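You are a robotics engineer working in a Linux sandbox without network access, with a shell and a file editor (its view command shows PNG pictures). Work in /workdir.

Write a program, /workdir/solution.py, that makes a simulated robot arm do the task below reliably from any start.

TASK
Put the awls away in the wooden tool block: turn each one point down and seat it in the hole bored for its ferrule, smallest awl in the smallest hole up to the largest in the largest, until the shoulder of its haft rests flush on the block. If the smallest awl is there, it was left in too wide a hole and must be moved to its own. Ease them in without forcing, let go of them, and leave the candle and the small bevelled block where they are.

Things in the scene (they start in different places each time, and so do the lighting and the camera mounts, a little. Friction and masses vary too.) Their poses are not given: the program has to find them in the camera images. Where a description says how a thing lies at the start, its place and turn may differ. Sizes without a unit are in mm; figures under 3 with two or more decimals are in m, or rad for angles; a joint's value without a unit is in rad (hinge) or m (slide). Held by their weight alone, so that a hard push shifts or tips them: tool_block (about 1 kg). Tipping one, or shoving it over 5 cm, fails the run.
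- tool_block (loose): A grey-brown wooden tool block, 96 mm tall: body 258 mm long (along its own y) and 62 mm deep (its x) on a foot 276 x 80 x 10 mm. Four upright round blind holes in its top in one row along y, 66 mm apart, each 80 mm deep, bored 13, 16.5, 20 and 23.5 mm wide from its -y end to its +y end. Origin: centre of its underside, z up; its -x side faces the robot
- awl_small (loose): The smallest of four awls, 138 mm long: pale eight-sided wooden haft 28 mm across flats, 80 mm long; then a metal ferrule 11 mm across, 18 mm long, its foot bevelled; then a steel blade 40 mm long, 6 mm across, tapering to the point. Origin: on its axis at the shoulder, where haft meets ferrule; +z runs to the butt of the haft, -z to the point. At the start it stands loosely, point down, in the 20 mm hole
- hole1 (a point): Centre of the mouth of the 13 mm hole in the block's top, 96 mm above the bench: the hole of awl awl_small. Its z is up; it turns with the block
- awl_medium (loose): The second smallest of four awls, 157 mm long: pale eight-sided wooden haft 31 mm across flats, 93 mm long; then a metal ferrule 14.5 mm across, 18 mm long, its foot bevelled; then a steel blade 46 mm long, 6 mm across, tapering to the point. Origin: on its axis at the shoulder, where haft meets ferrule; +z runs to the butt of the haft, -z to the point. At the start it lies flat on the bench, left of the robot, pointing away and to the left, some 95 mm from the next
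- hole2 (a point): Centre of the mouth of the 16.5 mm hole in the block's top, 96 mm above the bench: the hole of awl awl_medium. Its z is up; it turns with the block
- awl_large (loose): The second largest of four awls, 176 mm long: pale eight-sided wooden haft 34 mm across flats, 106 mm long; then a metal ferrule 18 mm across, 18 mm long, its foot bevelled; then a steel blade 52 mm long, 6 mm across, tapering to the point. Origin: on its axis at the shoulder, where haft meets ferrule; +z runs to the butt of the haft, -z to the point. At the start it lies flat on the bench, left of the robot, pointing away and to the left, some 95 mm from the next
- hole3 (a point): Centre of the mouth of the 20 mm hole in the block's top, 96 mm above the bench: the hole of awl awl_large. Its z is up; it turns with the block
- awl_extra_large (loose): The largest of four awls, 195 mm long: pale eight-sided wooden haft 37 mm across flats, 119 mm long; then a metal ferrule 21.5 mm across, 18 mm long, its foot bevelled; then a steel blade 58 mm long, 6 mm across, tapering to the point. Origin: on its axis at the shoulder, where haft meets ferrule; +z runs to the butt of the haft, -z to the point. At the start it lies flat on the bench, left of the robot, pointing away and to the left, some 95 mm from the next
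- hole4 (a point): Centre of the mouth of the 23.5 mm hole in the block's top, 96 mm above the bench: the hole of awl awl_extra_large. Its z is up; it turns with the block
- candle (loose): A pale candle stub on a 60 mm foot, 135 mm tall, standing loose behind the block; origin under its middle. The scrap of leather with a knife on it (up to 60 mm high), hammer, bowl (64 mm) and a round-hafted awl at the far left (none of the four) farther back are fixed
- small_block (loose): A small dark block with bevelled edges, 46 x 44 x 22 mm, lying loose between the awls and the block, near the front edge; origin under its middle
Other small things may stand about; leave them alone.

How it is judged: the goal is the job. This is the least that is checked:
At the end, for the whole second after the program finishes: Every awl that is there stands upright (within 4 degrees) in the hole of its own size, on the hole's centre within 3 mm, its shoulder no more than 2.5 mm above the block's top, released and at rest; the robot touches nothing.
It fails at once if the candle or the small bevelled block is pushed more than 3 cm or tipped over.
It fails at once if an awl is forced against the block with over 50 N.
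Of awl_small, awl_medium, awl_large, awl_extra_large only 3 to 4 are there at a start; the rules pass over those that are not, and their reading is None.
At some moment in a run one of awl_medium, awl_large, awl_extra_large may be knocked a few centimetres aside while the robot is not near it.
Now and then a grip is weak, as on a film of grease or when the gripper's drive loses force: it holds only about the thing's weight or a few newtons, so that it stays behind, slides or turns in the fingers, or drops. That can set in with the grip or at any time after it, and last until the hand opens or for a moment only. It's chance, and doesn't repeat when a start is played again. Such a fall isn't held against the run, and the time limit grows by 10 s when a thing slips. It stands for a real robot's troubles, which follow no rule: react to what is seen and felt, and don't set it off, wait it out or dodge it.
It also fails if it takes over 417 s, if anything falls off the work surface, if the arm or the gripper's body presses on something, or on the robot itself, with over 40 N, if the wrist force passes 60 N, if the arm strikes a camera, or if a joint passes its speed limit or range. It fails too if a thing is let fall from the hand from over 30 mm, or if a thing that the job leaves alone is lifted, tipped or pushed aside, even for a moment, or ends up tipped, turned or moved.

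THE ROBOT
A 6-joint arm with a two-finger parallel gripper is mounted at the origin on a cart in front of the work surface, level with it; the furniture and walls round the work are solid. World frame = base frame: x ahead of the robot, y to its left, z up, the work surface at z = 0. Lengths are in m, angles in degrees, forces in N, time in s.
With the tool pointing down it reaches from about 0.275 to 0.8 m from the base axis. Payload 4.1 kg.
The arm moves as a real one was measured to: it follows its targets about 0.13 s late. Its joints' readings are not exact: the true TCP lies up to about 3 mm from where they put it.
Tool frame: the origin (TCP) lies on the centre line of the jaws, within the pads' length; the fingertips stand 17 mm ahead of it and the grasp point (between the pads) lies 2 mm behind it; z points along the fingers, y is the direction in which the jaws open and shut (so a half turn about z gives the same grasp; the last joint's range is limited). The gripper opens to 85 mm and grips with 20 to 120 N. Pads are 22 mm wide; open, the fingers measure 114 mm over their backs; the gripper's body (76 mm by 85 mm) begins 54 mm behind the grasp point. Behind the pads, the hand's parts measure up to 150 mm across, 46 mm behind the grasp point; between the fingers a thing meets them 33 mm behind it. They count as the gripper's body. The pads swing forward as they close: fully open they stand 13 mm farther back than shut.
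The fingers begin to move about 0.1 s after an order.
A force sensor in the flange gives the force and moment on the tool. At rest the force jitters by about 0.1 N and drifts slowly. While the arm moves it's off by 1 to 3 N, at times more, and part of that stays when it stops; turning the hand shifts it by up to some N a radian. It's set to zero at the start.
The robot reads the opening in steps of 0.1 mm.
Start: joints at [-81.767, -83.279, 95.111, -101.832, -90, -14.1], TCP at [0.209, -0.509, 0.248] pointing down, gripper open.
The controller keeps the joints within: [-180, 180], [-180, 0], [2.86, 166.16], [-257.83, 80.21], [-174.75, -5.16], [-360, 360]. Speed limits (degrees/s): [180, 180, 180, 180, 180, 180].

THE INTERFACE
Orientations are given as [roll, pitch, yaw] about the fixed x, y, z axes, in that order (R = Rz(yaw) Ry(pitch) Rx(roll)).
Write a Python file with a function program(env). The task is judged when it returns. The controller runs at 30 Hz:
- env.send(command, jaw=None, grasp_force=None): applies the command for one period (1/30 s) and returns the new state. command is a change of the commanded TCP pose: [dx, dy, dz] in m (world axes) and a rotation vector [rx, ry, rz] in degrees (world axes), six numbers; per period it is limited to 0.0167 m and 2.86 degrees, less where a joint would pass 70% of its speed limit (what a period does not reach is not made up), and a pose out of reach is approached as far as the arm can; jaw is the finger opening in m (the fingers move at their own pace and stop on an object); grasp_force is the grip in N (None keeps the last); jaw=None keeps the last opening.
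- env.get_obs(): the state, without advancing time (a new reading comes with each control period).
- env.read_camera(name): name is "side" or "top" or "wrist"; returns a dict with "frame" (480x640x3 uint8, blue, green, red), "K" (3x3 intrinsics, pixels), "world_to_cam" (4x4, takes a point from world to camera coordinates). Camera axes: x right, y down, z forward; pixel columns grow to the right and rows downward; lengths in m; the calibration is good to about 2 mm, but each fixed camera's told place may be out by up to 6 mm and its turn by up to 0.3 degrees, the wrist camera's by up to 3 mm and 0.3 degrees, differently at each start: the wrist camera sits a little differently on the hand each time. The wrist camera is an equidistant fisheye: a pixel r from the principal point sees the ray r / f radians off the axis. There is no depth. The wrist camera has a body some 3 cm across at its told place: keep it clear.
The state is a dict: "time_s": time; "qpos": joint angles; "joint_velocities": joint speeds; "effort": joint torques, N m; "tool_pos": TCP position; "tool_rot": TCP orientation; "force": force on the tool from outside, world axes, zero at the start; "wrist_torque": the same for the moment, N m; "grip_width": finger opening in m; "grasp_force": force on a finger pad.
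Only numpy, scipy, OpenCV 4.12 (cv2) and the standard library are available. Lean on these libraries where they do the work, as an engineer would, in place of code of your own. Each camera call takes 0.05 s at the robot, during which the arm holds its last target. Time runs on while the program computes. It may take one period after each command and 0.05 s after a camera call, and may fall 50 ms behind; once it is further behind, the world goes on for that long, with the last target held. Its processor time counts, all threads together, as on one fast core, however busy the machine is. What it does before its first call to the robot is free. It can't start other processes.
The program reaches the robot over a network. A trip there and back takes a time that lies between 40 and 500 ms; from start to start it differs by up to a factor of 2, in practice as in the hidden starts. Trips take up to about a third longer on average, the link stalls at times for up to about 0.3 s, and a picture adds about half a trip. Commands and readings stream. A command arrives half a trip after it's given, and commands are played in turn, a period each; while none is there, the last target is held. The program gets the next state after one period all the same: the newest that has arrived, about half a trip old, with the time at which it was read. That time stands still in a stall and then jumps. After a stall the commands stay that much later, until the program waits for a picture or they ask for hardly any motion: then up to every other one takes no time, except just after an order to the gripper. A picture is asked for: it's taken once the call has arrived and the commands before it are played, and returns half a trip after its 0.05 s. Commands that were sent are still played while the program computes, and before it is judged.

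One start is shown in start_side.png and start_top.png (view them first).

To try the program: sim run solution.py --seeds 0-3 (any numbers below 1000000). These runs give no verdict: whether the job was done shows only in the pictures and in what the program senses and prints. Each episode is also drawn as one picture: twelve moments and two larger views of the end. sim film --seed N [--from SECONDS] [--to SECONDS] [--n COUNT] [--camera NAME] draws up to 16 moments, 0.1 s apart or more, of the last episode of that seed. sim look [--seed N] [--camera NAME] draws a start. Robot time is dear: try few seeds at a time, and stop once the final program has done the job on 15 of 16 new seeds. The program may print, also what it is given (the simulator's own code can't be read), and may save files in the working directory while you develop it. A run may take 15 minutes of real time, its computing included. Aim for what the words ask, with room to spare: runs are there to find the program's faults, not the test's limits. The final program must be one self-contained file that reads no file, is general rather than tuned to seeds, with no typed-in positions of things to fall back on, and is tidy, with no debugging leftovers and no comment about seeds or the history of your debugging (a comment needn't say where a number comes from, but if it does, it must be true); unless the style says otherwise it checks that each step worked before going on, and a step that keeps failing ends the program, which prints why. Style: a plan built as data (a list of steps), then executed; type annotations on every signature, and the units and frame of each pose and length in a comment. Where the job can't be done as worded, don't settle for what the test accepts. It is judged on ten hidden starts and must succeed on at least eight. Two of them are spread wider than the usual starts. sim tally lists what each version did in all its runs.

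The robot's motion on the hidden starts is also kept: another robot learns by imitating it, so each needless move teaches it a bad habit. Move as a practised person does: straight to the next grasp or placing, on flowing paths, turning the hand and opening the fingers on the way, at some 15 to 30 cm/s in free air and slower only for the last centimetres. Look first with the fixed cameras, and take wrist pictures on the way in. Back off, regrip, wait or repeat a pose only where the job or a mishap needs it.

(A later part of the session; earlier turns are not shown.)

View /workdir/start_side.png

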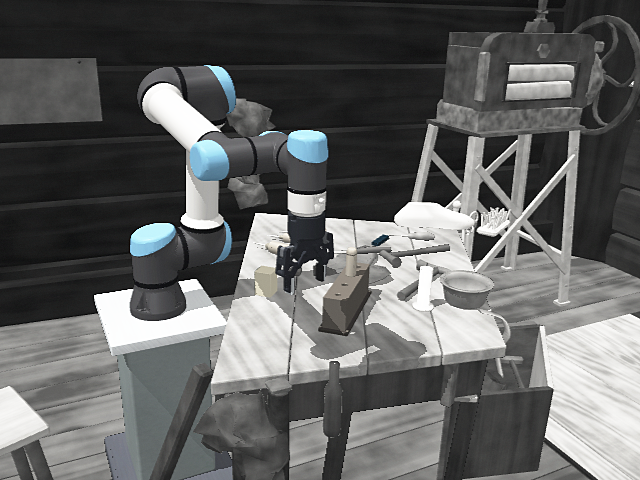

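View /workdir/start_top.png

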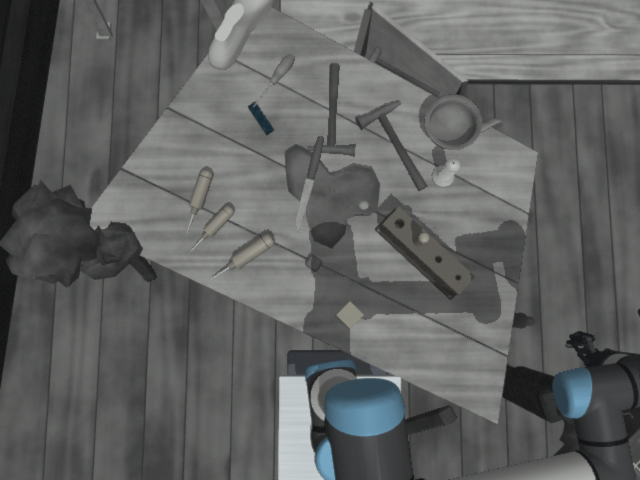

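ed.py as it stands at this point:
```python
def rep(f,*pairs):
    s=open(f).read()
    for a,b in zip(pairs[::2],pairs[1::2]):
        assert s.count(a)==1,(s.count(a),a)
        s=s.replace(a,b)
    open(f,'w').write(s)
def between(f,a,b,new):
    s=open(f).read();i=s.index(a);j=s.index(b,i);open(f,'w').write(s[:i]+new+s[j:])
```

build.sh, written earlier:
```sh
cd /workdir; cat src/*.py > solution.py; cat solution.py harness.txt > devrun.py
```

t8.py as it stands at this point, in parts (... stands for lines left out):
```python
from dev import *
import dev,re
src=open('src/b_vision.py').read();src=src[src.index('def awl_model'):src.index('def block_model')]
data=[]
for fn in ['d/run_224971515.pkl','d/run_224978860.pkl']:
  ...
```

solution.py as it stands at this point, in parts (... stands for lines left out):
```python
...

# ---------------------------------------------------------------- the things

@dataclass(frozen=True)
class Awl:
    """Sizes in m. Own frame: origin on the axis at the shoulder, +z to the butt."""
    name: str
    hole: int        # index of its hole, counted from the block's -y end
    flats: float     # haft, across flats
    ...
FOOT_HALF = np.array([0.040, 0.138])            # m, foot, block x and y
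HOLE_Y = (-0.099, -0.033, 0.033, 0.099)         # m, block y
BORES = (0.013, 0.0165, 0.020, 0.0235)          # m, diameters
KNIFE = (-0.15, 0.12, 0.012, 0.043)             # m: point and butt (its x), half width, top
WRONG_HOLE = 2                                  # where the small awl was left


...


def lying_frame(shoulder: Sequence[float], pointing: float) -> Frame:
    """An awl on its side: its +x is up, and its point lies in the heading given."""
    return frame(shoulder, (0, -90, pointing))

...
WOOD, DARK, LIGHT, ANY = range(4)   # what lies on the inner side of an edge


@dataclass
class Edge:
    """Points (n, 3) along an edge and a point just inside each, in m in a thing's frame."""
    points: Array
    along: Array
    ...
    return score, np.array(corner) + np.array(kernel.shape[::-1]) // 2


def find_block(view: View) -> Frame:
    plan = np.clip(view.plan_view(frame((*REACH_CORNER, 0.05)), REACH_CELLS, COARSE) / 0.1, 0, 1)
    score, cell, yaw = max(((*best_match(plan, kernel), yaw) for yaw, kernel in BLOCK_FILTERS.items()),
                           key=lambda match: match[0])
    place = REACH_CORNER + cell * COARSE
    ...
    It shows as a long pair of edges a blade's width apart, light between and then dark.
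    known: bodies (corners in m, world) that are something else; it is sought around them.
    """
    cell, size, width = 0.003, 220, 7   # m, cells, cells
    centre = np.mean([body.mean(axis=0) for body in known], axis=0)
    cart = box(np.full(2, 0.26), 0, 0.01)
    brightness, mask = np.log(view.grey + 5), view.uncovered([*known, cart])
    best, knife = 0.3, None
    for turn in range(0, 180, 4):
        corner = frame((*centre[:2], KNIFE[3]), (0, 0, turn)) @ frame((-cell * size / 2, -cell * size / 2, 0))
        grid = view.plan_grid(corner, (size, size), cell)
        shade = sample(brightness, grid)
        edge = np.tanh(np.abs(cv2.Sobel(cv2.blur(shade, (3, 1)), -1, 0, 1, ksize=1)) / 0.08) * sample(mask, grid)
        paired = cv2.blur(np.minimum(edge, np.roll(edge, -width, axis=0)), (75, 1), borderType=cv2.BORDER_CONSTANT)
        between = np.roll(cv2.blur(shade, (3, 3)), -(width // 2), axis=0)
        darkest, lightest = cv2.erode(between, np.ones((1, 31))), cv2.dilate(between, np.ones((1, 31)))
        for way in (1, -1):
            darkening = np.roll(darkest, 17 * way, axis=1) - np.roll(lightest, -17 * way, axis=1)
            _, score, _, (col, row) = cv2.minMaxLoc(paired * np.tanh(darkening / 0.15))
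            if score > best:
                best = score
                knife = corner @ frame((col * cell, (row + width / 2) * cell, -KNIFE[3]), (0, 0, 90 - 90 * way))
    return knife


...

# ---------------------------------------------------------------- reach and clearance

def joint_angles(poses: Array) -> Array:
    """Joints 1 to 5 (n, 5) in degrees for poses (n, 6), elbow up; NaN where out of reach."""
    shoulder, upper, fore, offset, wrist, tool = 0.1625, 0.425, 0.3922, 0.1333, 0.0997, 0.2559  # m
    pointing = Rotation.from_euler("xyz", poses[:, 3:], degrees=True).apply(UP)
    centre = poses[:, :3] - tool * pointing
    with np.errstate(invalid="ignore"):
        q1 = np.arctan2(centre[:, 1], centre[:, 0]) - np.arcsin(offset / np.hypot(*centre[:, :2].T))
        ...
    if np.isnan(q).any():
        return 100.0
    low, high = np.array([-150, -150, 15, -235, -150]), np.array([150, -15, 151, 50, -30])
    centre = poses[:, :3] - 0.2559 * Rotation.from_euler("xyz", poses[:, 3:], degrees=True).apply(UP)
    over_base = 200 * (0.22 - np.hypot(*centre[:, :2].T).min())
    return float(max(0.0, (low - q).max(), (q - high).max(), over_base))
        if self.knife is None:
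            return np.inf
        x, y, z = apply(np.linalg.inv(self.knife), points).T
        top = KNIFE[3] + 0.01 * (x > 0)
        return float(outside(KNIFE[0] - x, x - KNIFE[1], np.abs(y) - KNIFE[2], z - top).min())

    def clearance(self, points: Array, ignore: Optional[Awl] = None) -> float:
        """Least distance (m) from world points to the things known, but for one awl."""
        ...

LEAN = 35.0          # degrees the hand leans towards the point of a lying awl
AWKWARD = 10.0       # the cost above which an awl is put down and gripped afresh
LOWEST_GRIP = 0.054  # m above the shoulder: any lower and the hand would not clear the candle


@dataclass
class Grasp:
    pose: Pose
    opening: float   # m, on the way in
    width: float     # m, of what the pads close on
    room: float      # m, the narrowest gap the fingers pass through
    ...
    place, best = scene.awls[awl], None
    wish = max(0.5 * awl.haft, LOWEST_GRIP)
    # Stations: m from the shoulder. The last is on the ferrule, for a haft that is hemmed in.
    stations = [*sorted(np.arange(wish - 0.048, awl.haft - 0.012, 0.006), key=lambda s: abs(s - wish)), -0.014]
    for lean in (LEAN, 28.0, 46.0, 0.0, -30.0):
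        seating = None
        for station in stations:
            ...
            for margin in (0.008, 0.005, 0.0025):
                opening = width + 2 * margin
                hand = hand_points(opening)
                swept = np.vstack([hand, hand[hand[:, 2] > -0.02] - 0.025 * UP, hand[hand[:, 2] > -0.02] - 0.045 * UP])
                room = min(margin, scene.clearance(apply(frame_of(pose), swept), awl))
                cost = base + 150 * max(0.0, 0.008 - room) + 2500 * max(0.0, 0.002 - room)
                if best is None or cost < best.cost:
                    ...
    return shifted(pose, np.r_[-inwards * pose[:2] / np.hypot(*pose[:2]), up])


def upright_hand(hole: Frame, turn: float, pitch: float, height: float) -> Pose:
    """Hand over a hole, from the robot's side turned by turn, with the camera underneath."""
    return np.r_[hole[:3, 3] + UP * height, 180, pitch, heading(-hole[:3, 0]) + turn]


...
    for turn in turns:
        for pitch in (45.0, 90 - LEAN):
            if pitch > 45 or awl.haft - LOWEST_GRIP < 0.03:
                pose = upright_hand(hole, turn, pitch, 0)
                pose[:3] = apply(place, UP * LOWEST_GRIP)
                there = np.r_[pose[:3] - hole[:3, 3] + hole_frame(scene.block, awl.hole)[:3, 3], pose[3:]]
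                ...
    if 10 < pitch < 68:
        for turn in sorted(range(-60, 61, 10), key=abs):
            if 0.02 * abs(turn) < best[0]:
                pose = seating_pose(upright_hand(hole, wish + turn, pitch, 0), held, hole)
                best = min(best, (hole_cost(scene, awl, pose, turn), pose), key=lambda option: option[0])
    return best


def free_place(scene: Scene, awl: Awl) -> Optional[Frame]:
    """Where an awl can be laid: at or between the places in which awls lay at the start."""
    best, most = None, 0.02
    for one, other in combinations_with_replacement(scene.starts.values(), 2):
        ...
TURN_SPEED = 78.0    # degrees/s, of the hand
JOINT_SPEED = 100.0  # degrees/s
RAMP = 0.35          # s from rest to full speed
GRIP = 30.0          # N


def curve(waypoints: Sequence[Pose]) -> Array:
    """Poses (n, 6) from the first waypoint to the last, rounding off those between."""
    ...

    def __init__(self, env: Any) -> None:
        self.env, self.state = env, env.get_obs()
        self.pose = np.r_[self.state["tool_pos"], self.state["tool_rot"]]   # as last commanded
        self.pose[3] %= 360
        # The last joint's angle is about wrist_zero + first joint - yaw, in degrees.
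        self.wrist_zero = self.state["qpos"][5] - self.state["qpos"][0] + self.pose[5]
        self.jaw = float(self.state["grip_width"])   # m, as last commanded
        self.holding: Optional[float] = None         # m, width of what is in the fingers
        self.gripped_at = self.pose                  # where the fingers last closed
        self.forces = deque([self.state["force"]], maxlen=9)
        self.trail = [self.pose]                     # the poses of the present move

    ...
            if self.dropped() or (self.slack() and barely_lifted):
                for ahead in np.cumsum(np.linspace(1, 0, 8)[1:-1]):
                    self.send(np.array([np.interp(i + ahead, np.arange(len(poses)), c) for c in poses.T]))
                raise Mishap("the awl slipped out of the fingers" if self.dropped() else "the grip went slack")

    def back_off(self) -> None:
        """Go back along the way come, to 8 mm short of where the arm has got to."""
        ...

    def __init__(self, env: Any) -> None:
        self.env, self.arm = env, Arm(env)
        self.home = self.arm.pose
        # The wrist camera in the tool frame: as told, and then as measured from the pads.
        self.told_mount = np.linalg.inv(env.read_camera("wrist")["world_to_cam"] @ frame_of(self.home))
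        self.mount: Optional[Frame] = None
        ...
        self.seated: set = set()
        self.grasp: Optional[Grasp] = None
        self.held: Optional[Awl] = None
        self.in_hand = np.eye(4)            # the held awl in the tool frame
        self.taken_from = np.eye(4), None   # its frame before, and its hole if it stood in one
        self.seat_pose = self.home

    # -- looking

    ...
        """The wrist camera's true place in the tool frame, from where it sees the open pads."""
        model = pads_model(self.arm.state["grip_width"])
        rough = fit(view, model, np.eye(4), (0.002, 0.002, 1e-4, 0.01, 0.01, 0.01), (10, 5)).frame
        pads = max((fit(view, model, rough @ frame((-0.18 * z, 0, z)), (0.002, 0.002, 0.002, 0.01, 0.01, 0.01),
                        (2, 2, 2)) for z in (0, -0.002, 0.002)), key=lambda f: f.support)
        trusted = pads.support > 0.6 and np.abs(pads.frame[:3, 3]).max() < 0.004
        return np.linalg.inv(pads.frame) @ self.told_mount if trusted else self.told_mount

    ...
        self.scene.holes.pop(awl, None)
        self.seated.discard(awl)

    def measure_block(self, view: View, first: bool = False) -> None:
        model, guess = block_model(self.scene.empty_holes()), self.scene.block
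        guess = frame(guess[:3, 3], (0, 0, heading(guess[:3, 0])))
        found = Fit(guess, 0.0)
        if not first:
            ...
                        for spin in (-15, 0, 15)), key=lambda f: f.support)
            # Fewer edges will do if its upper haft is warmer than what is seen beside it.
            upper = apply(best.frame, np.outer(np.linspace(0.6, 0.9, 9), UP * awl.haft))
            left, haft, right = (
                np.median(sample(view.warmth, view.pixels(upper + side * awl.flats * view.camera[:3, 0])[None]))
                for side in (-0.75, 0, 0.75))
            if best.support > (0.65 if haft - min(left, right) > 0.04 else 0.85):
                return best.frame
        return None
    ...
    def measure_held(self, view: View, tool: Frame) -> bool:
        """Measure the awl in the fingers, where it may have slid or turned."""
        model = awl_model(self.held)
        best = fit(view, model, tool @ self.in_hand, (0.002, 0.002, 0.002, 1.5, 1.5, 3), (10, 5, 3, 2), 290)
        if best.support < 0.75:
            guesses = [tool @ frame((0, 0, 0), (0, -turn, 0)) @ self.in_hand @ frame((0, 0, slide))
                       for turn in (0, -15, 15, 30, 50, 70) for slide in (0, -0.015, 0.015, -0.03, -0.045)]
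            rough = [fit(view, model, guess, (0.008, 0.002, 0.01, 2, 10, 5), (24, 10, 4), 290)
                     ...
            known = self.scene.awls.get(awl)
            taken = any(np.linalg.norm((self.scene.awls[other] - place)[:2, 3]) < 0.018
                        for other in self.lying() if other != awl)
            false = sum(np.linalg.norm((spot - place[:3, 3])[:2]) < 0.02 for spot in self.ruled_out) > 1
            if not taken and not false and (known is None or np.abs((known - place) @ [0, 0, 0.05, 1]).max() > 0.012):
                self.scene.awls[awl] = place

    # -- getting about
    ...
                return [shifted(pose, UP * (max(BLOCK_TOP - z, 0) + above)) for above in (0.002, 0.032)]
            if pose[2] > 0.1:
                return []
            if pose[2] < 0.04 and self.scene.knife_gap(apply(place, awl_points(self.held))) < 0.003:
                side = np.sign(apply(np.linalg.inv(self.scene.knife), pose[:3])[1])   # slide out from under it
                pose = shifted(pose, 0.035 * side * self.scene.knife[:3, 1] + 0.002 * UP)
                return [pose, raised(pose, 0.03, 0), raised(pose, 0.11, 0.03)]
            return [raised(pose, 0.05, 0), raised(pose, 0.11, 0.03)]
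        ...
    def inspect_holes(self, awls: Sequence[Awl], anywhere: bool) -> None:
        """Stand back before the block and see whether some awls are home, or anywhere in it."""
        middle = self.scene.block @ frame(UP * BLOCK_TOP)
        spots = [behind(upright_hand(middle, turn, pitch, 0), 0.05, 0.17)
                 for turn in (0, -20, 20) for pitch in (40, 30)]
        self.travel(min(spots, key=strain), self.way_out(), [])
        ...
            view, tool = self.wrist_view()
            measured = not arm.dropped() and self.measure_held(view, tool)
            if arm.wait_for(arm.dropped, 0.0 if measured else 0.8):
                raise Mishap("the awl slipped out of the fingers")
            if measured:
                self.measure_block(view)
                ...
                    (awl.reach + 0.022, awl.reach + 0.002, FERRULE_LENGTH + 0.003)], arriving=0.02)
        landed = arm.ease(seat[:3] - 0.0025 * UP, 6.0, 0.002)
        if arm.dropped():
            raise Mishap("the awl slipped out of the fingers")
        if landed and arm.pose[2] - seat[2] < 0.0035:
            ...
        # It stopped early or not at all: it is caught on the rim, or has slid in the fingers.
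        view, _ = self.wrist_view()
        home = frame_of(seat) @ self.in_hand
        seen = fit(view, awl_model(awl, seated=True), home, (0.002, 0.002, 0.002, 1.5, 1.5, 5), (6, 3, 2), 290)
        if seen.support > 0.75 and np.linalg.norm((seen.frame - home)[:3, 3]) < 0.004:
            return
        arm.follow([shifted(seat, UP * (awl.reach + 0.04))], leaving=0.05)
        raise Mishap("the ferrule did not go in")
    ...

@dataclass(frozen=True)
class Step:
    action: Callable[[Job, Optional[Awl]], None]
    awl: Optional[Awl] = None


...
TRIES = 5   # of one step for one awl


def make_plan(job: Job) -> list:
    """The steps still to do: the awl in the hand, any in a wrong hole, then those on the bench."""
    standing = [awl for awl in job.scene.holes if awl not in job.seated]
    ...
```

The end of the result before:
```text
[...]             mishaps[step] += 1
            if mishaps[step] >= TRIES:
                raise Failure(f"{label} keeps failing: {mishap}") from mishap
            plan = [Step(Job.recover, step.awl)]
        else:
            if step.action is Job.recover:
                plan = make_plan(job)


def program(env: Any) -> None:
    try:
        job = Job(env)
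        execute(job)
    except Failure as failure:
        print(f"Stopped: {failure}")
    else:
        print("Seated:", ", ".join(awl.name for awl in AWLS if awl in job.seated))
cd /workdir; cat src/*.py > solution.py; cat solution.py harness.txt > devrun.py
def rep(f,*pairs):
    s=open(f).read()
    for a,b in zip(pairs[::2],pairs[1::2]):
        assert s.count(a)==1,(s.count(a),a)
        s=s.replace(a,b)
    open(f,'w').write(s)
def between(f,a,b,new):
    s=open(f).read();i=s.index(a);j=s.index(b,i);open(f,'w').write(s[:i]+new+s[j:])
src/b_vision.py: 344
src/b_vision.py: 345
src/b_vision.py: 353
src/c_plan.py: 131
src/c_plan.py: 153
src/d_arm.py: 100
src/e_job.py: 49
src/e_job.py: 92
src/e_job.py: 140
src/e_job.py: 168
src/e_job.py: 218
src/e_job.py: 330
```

```bash
cd /workdir && python3 --version && cp -r src src_bak && cat > /tmp/tidy.py <<'EOF'
import sys; sys.path.insert(0,'/workdir')
from ed import *
rep('src/a_head.py',
'''KNIFE = (-0.15, 0.12, 0.012, 0.043)             # m: point and butt (its x), half width, top
''','''KNIFE_ENDS = (-0.15, 0.12)                      # m, knife x: point and butt
KNIFE_HALF, KNIFE_TOP = 0.012, 0.043            # m: half its width; its blade above the bench
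''',
'''    """An awl on its side: its +x is up, and its point lies in the heading given."""''',
'''    """An awl on its side (shoulder: m, world): its +x is up, its point in the heading given."""''')
rep('src/b_vision.py',
'''        corner = frame((*centre[:2], KNIFE[3]), (0, 0, turn)) @ frame((-cell * size / 2, -cell * size / 2, 0))
''','''        corner = frame((*centre[:2], KNIFE_TOP), (0, 0, turn)) @ frame((-half, -half, 0))
''',
'''    cell, size, width = 0.003, 220, 7   # m, cells, cells
''','''    cell, size, width = 0.003, 220, 7   # m, cells, cells
    half = cell * size / 2
''',
'''        edge = np.tanh(np.abs(cv2.Sobel(cv2.blur(shade, (3, 1)), -1, 0, 1, ksize=1)) / 0.08) * sample(mask, grid)
        paired = cv2.blur(np.minimum(edge, np.roll(edge, -width, axis=0)), (75, 1), borderType=cv2.BORDER_CONSTANT)
''','''        slope = cv2.Sobel(cv2.blur(shade, (3, 1)), -1, 0, 1, ksize=1)
        edge = np.tanh(np.abs(slope) / 0.08) * sample(mask, grid)
        paired = cv2.blur(np.minimum(edge, np.roll(edge, -width, axis=0)), (75, 1),
                          borderType=cv2.BORDER_CONSTANT)
''',
'''                best = score
                knife = corner @ frame((col * cell, (row + width / 2) * cell, -KNIFE[3]), (0, 0, 90 - 90 * way))
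''','''                bolster = (col * cell, (row + width / 2) * cell, -KNIFE_TOP)
                best, knife = score, corner @ frame(bolster, (0, 0, 90 - 90 * way))
''',
'''@dataclass
class Fit:
    frame: Frame
''','''HAND_ROW = 290   # in the wrist picture, the fingers hide what lies under this row


@dataclass
class Fit:
    frame: Frame     # of the thing, in the frame that the view's camera is given in
''',
'''def find_block(view: View) -> Frame:
''','''def find_block(view: View) -> Frame:
    """The tool block's frame in the world, from a picture by the top camera."""
''')
rep('src/c_plan.py',
'''def joint_angles(poses: Array) -> Array:''','''TOOL_LENGTH = 0.2559   # m, from the fifth joint's axis to the TCP


def joint_angles(poses: Array) -> Array:''',
'''    shoulder, upper, fore, offset, wrist, tool = 0.1625, 0.425, 0.3922, 0.1333, 0.0997, 0.2559  # m
''','''    shoulder, upper, fore, offset, wrist = 0.1625, 0.425, 0.3922, 0.1333, 0.0997   # m
''',
'poses[:, :3] - tool * pointing','poses[:, :3] - TOOL_LENGTH * pointing',
'poses[:, :3] - 0.2559 * Rot','poses[:, :3] - TOOL_LENGTH * Rot',
'''        top = KNIFE[3] + 0.01 * (x > 0)
        return float(outside(KNIFE[0] - x, x - KNIFE[1], np.abs(y) - KNIFE[2], z - top).min())
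''','''        (point, butt), top = KNIFE_ENDS, KNIFE_TOP + 0.01 * (x > 0)
        return float(outside(point - x, x - butt, np.abs(y) - KNIFE_HALF, z - top).min())
''',
'''LOWEST_GRIP = 0.054  # m above the shoulder: any lower and the hand would not clear the candle''',
'''LOWEST_GRIP = 0.054  # m above the shoulder; a lower grip leaves less room over the candle''',
'''class Grasp:
    pose: Pose
''','''class Grasp:
    pose: Pose       # TCP in the world, m and degrees
''',
'''    stations = [*sorted(np.arange(wish - 0.048, awl.haft - 0.012, 0.006), key=lambda s: abs(s - wish)), -0.014]
''','''    on_haft = np.arange(wish - 0.048, awl.haft - 0.012, 0.006)
    stations = [*sorted(on_haft, key=lambda station: abs(station - wish)), -0.014]
''',
'''                swept = np.vstack([hand, hand[hand[:, 2] > -0.02] - 0.025 * UP, hand[hand[:, 2] > -0.02] - 0.045 * UP])
''','''                fingers = hand[hand[:, 2] > -0.02]
                swept = np.vstack([hand, fingers - 0.025 * UP, fingers - 0.045 * UP])
''',
'''def upright_hand(hole: Frame, turn: float, pitch: float, height: float) -> Pose:
    """Hand over a hole, from the robot's side turned by turn, with the camera underneath."""
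    return np.r_[hole[:3, 3] + UP * height, 180''','''def upright_hand(hole: Frame, turn: float, pitch: float) -> Pose:
    """Hand at a hole, from the robot's side turned by turn (degrees), with the camera underneath."""
    return np.r_[hole[:3, 3], 180''',
'upright_hand(hole, turn, pitch, 0)','upright_hand(hole, turn, pitch)',
'upright_hand(hole, wish + turn, pitch, 0)','upright_hand(hole, wish + turn, pitch)',
'''    """Where an awl can be laid: at or between the places in which awls lay at the start."""''',
'''    """World frame in which to lay an awl: at or between the places where awls lay at the start."""''')
rep('src/d_arm.py',
'''        self.pose = np.r_[self.state["tool_pos"], self.state["tool_rot"]]   # as last commanded
''','''        # The TCP in the world as last commanded, m and degrees.
        self.pose = np.r_[self.state["tool_pos"], self.state["tool_rot"]]
''',
'''        self.gripped_at = self.pose                  # where the fingers last closed
''','''        self.gripped_at = self.pose                  # TCP in the world when the fingers last closed
''',
'''                raise Mishap("the awl slipped out of the fingers" if self.dropped() else "the grip went slack")
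''','''                raise Mishap(SLIPPED if self.dropped() else "the grip went slack")
''',
'''GRIP = 30.0          # N
''','''GRIP = 30.0          # N
SLIPPED = "the awl slipped out of the fingers"
''')
s=open('src/e_job.py').read()
s=s.replace('Mishap("the awl slipped out of the fingers")','Mishap(SLIPPED)').replace(', 290)',', HAND_ROW)').replace(', 295)',', HAND_ROW + 5)')
open('src/e_job.py','w').write(s)
rep('src/e_job.py',
'''        self.home = self.arm.pose
''','''        self.home = self.arm.pose   # TCP in the world at the start, m and degrees
''',
'''        self.in_hand = np.eye(4)            # the held awl in the tool frame
        self.taken_from = np.eye(4), None   # its frame before, and its hole if it stood in one
        self.seat_pose = self.home
''','''        self.in_hand = np.eye(4)            # the held awl in the tool frame, m
        self.taken_from = np.eye(4), None   # its world frame before, and its hole if it stood in one
        self.seat_pose = self.home          # TCP in the world with the held awl seated, m and degrees
''',
'''        pads = max((fit(view, model, rough @ frame((-0.18 * z, 0, z)), (0.002, 0.002, 0.002, 0.01, 0.01, 0.01),
                        (2, 2, 2)) for z in (0, -0.002, 0.002)), key=lambda f: f.support)
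''','''        guesses = [rough @ frame((-0.18 * z, 0, z)) for z in (0, -0.002, 0.002)]   # along the line of sight
        pads = max((fit(view, model, guess, (0.002, 0.002, 0.002, 0.01, 0.01, 0.01), (2, 2, 2))
                    for guess in guesses), key=lambda f: f.support)
''',
'''    def measure_block(self, view: View, first: bool = False) -> None:
''','''    def measure_block(self, view: View, first: bool = False) -> None:
        """Measure the block by the wrist camera; the first time, correct the top camera by it."""
''',
'''            left, haft, right = (
                np.median(sample(view.warmth, view.pixels(upper + side * awl.flats * view.camera[:3, 0])[None]))
                for side in (-0.75, 0, 0.75))
''','''            across = awl.flats * view.camera[:3, 0]
            left, haft, right = (np.median(sample(view.warmth, view.pixels(upper + side * across)[None]))
                                 for side in (-0.75, 0, 0.75))
''',
'''        best = fit(view, model, tool @ self.in_hand, (0.002, 0.002, 0.002, 1.5, 1.5, 3), (10, 5, 3, 2), HAND_ROW)
''','''        best = fit(view, model, tool @ self.in_hand, (0.002, 0.002, 0.002, 1.5, 1.5, 3),
                   (10, 5, 3, 2), HAND_ROW)
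''',
'''                best = max(best, fit(view, model, start.frame, (0.005, 0.002, 0.005, 2, 5, 10), (10, 5, 3, 2), HAND_ROW),
                           key=lambda f: f.support)
''','''                fine = fit(view, model, start.frame, (0.005, 0.002, 0.005, 2, 5, 10), (10, 5, 3, 2), HAND_ROW)
                best = max(best, fine, key=lambda f: f.support)
''',
'''            false = sum(np.linalg.norm((spot - place[:3, 3])[:2]) < 0.02 for spot in self.ruled_out) > 1
            if not taken and not false and (known is None or np.abs((known - place) @ [0, 0, 0.05, 1]).max() > 0.012):
''','''            disproved = sum(np.linalg.norm((spot - place[:3, 3])[:2]) < 0.02 for spot in self.ruled_out) > 1
            moved = known is None or np.abs((known - place) @ [0, 0, 0.05, 1]).max() > 0.012
            if moved and not taken and not disproved:
''',
'''            if pose[2] < 0.04 and self.scene.knife_gap(apply(place, awl_points(self.held))) < 0.003:
                side = np.sign(apply(np.linalg.inv(self.scene.knife), pose[:3])[1])   # slide out from under it
''','''            under_knife = self.scene.knife_gap(apply(place, awl_points(self.held))) < 0.003
            if pose[2] < 0.04 and under_knife:
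                side = np.sign(apply(np.linalg.inv(self.scene.knife), pose[:3])[1])
''',
'upright_hand(middle, turn, pitch, 0)','upright_hand(middle, turn, pitch)',
'''        seen = fit(view, awl_model(awl, seated=True), home, (0.002, 0.002, 0.002, 1.5, 1.5, 5), (6, 3, 2), HAND_ROW)
''','''        seen = fit(view, awl_model(awl, seated=True), home, (0.002, 0.002, 0.002, 1.5, 1.5, 5),
                   (6, 3, 2), HAND_ROW)
''',
'''    action: Callable[[Job, Optional[Awl]], None]
''','''    """One entry of the plan: what to do, and to which awl."""
    action: Callable[[Job, Optional[Awl]], None]
''',
'def make_plan(job: Job) -> list:','def make_plan(job: Job) -> list[Step]:')
EOF
python3 /tmp/tidy.py && sh build.sh && awk 'length>110{print FILENAME": "FNR}' src/*.py; grep -n "KNIFE\[\|upright_hand" solution.py harness.txt t11.py; python3 -m pyflakes solution.py 2>&1 | head; timeout 1500 python3 t11.py | tail -8
```

```text
Python 3.13.15
solution.py:712:def upright_hand(hole: Frame, turn: float, pitch: float) -> Pose:
solution.py:739:                pose = upright_hand(hole, turn, pitch)
solution.py:766:                pose = seating_pose(upright_hand(hole, wish + turn, pitch), held, hole)
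solution.py:1182:        spots = [behind(upright_hand(middle, turn, pitch), 0.05, 0.17)
110 {'q3': 146.125, 'q3min': 41.045, 'room': 0.008, 'groom': 0.002, 'qd': 99.423, 'lean': 35.0, 's': 0.054, 'notes': []}
117 {'q3': 140.45, 'q3min': 63.741, 'room': 0.008, 'groom': 0.008, 'qd': 99.85, 'lean': 28.0, 's': 0.054, 'notes': []}
121 {'q3': 151.804, 'q3min': 35.283, 'room': 0.008, 'groom': 0.008, 'qd': 99.753, 'lean': 35.0, 's': 0.054, 'notes': []}
122 {'q3': 151.389, 'q3min': 52.776, 'room': 0.008, 'groom': 0.008, 'qd': 99.823, 'lean': 35.0, 's': 0.054, 'notes': []}
126 {'q3': 144.781, 'q3min': 71.109, 'room': 0.008, 'groom': 0.003, 'qd': 99.549, 'lean': 35.0, 's': 0.054, 'notes': []}
135 {'q3': 144.135, 'q3min': 69.236, 'room': 0.008, 'groom': 0.008, 'qd': 99.88, 'lean': 28.0, 's': 0.054, 'notes': []}
136 {'q3': 150.061, 'q3min': 49.847, 'room': 0.008, 'groom': 0.008, 'qd': 99.819, 'lean': 28.0, 's': 0.054, 'notes': []}
far [(0.75, 112, 76), (0.75, 124, 127), (0.75, 132, 105), (0.752, 111, 96), (0.753, 101, 17), (0.754, 107, 125), (0.754, 120, 79), (0.755, 95, 120), (0.757, 134, 63), (0.762, 123, 94), (0.764, 114, 95), (0.765, 100, 123), (0.776, 120, 100), (0.789, 117, 91)]
```

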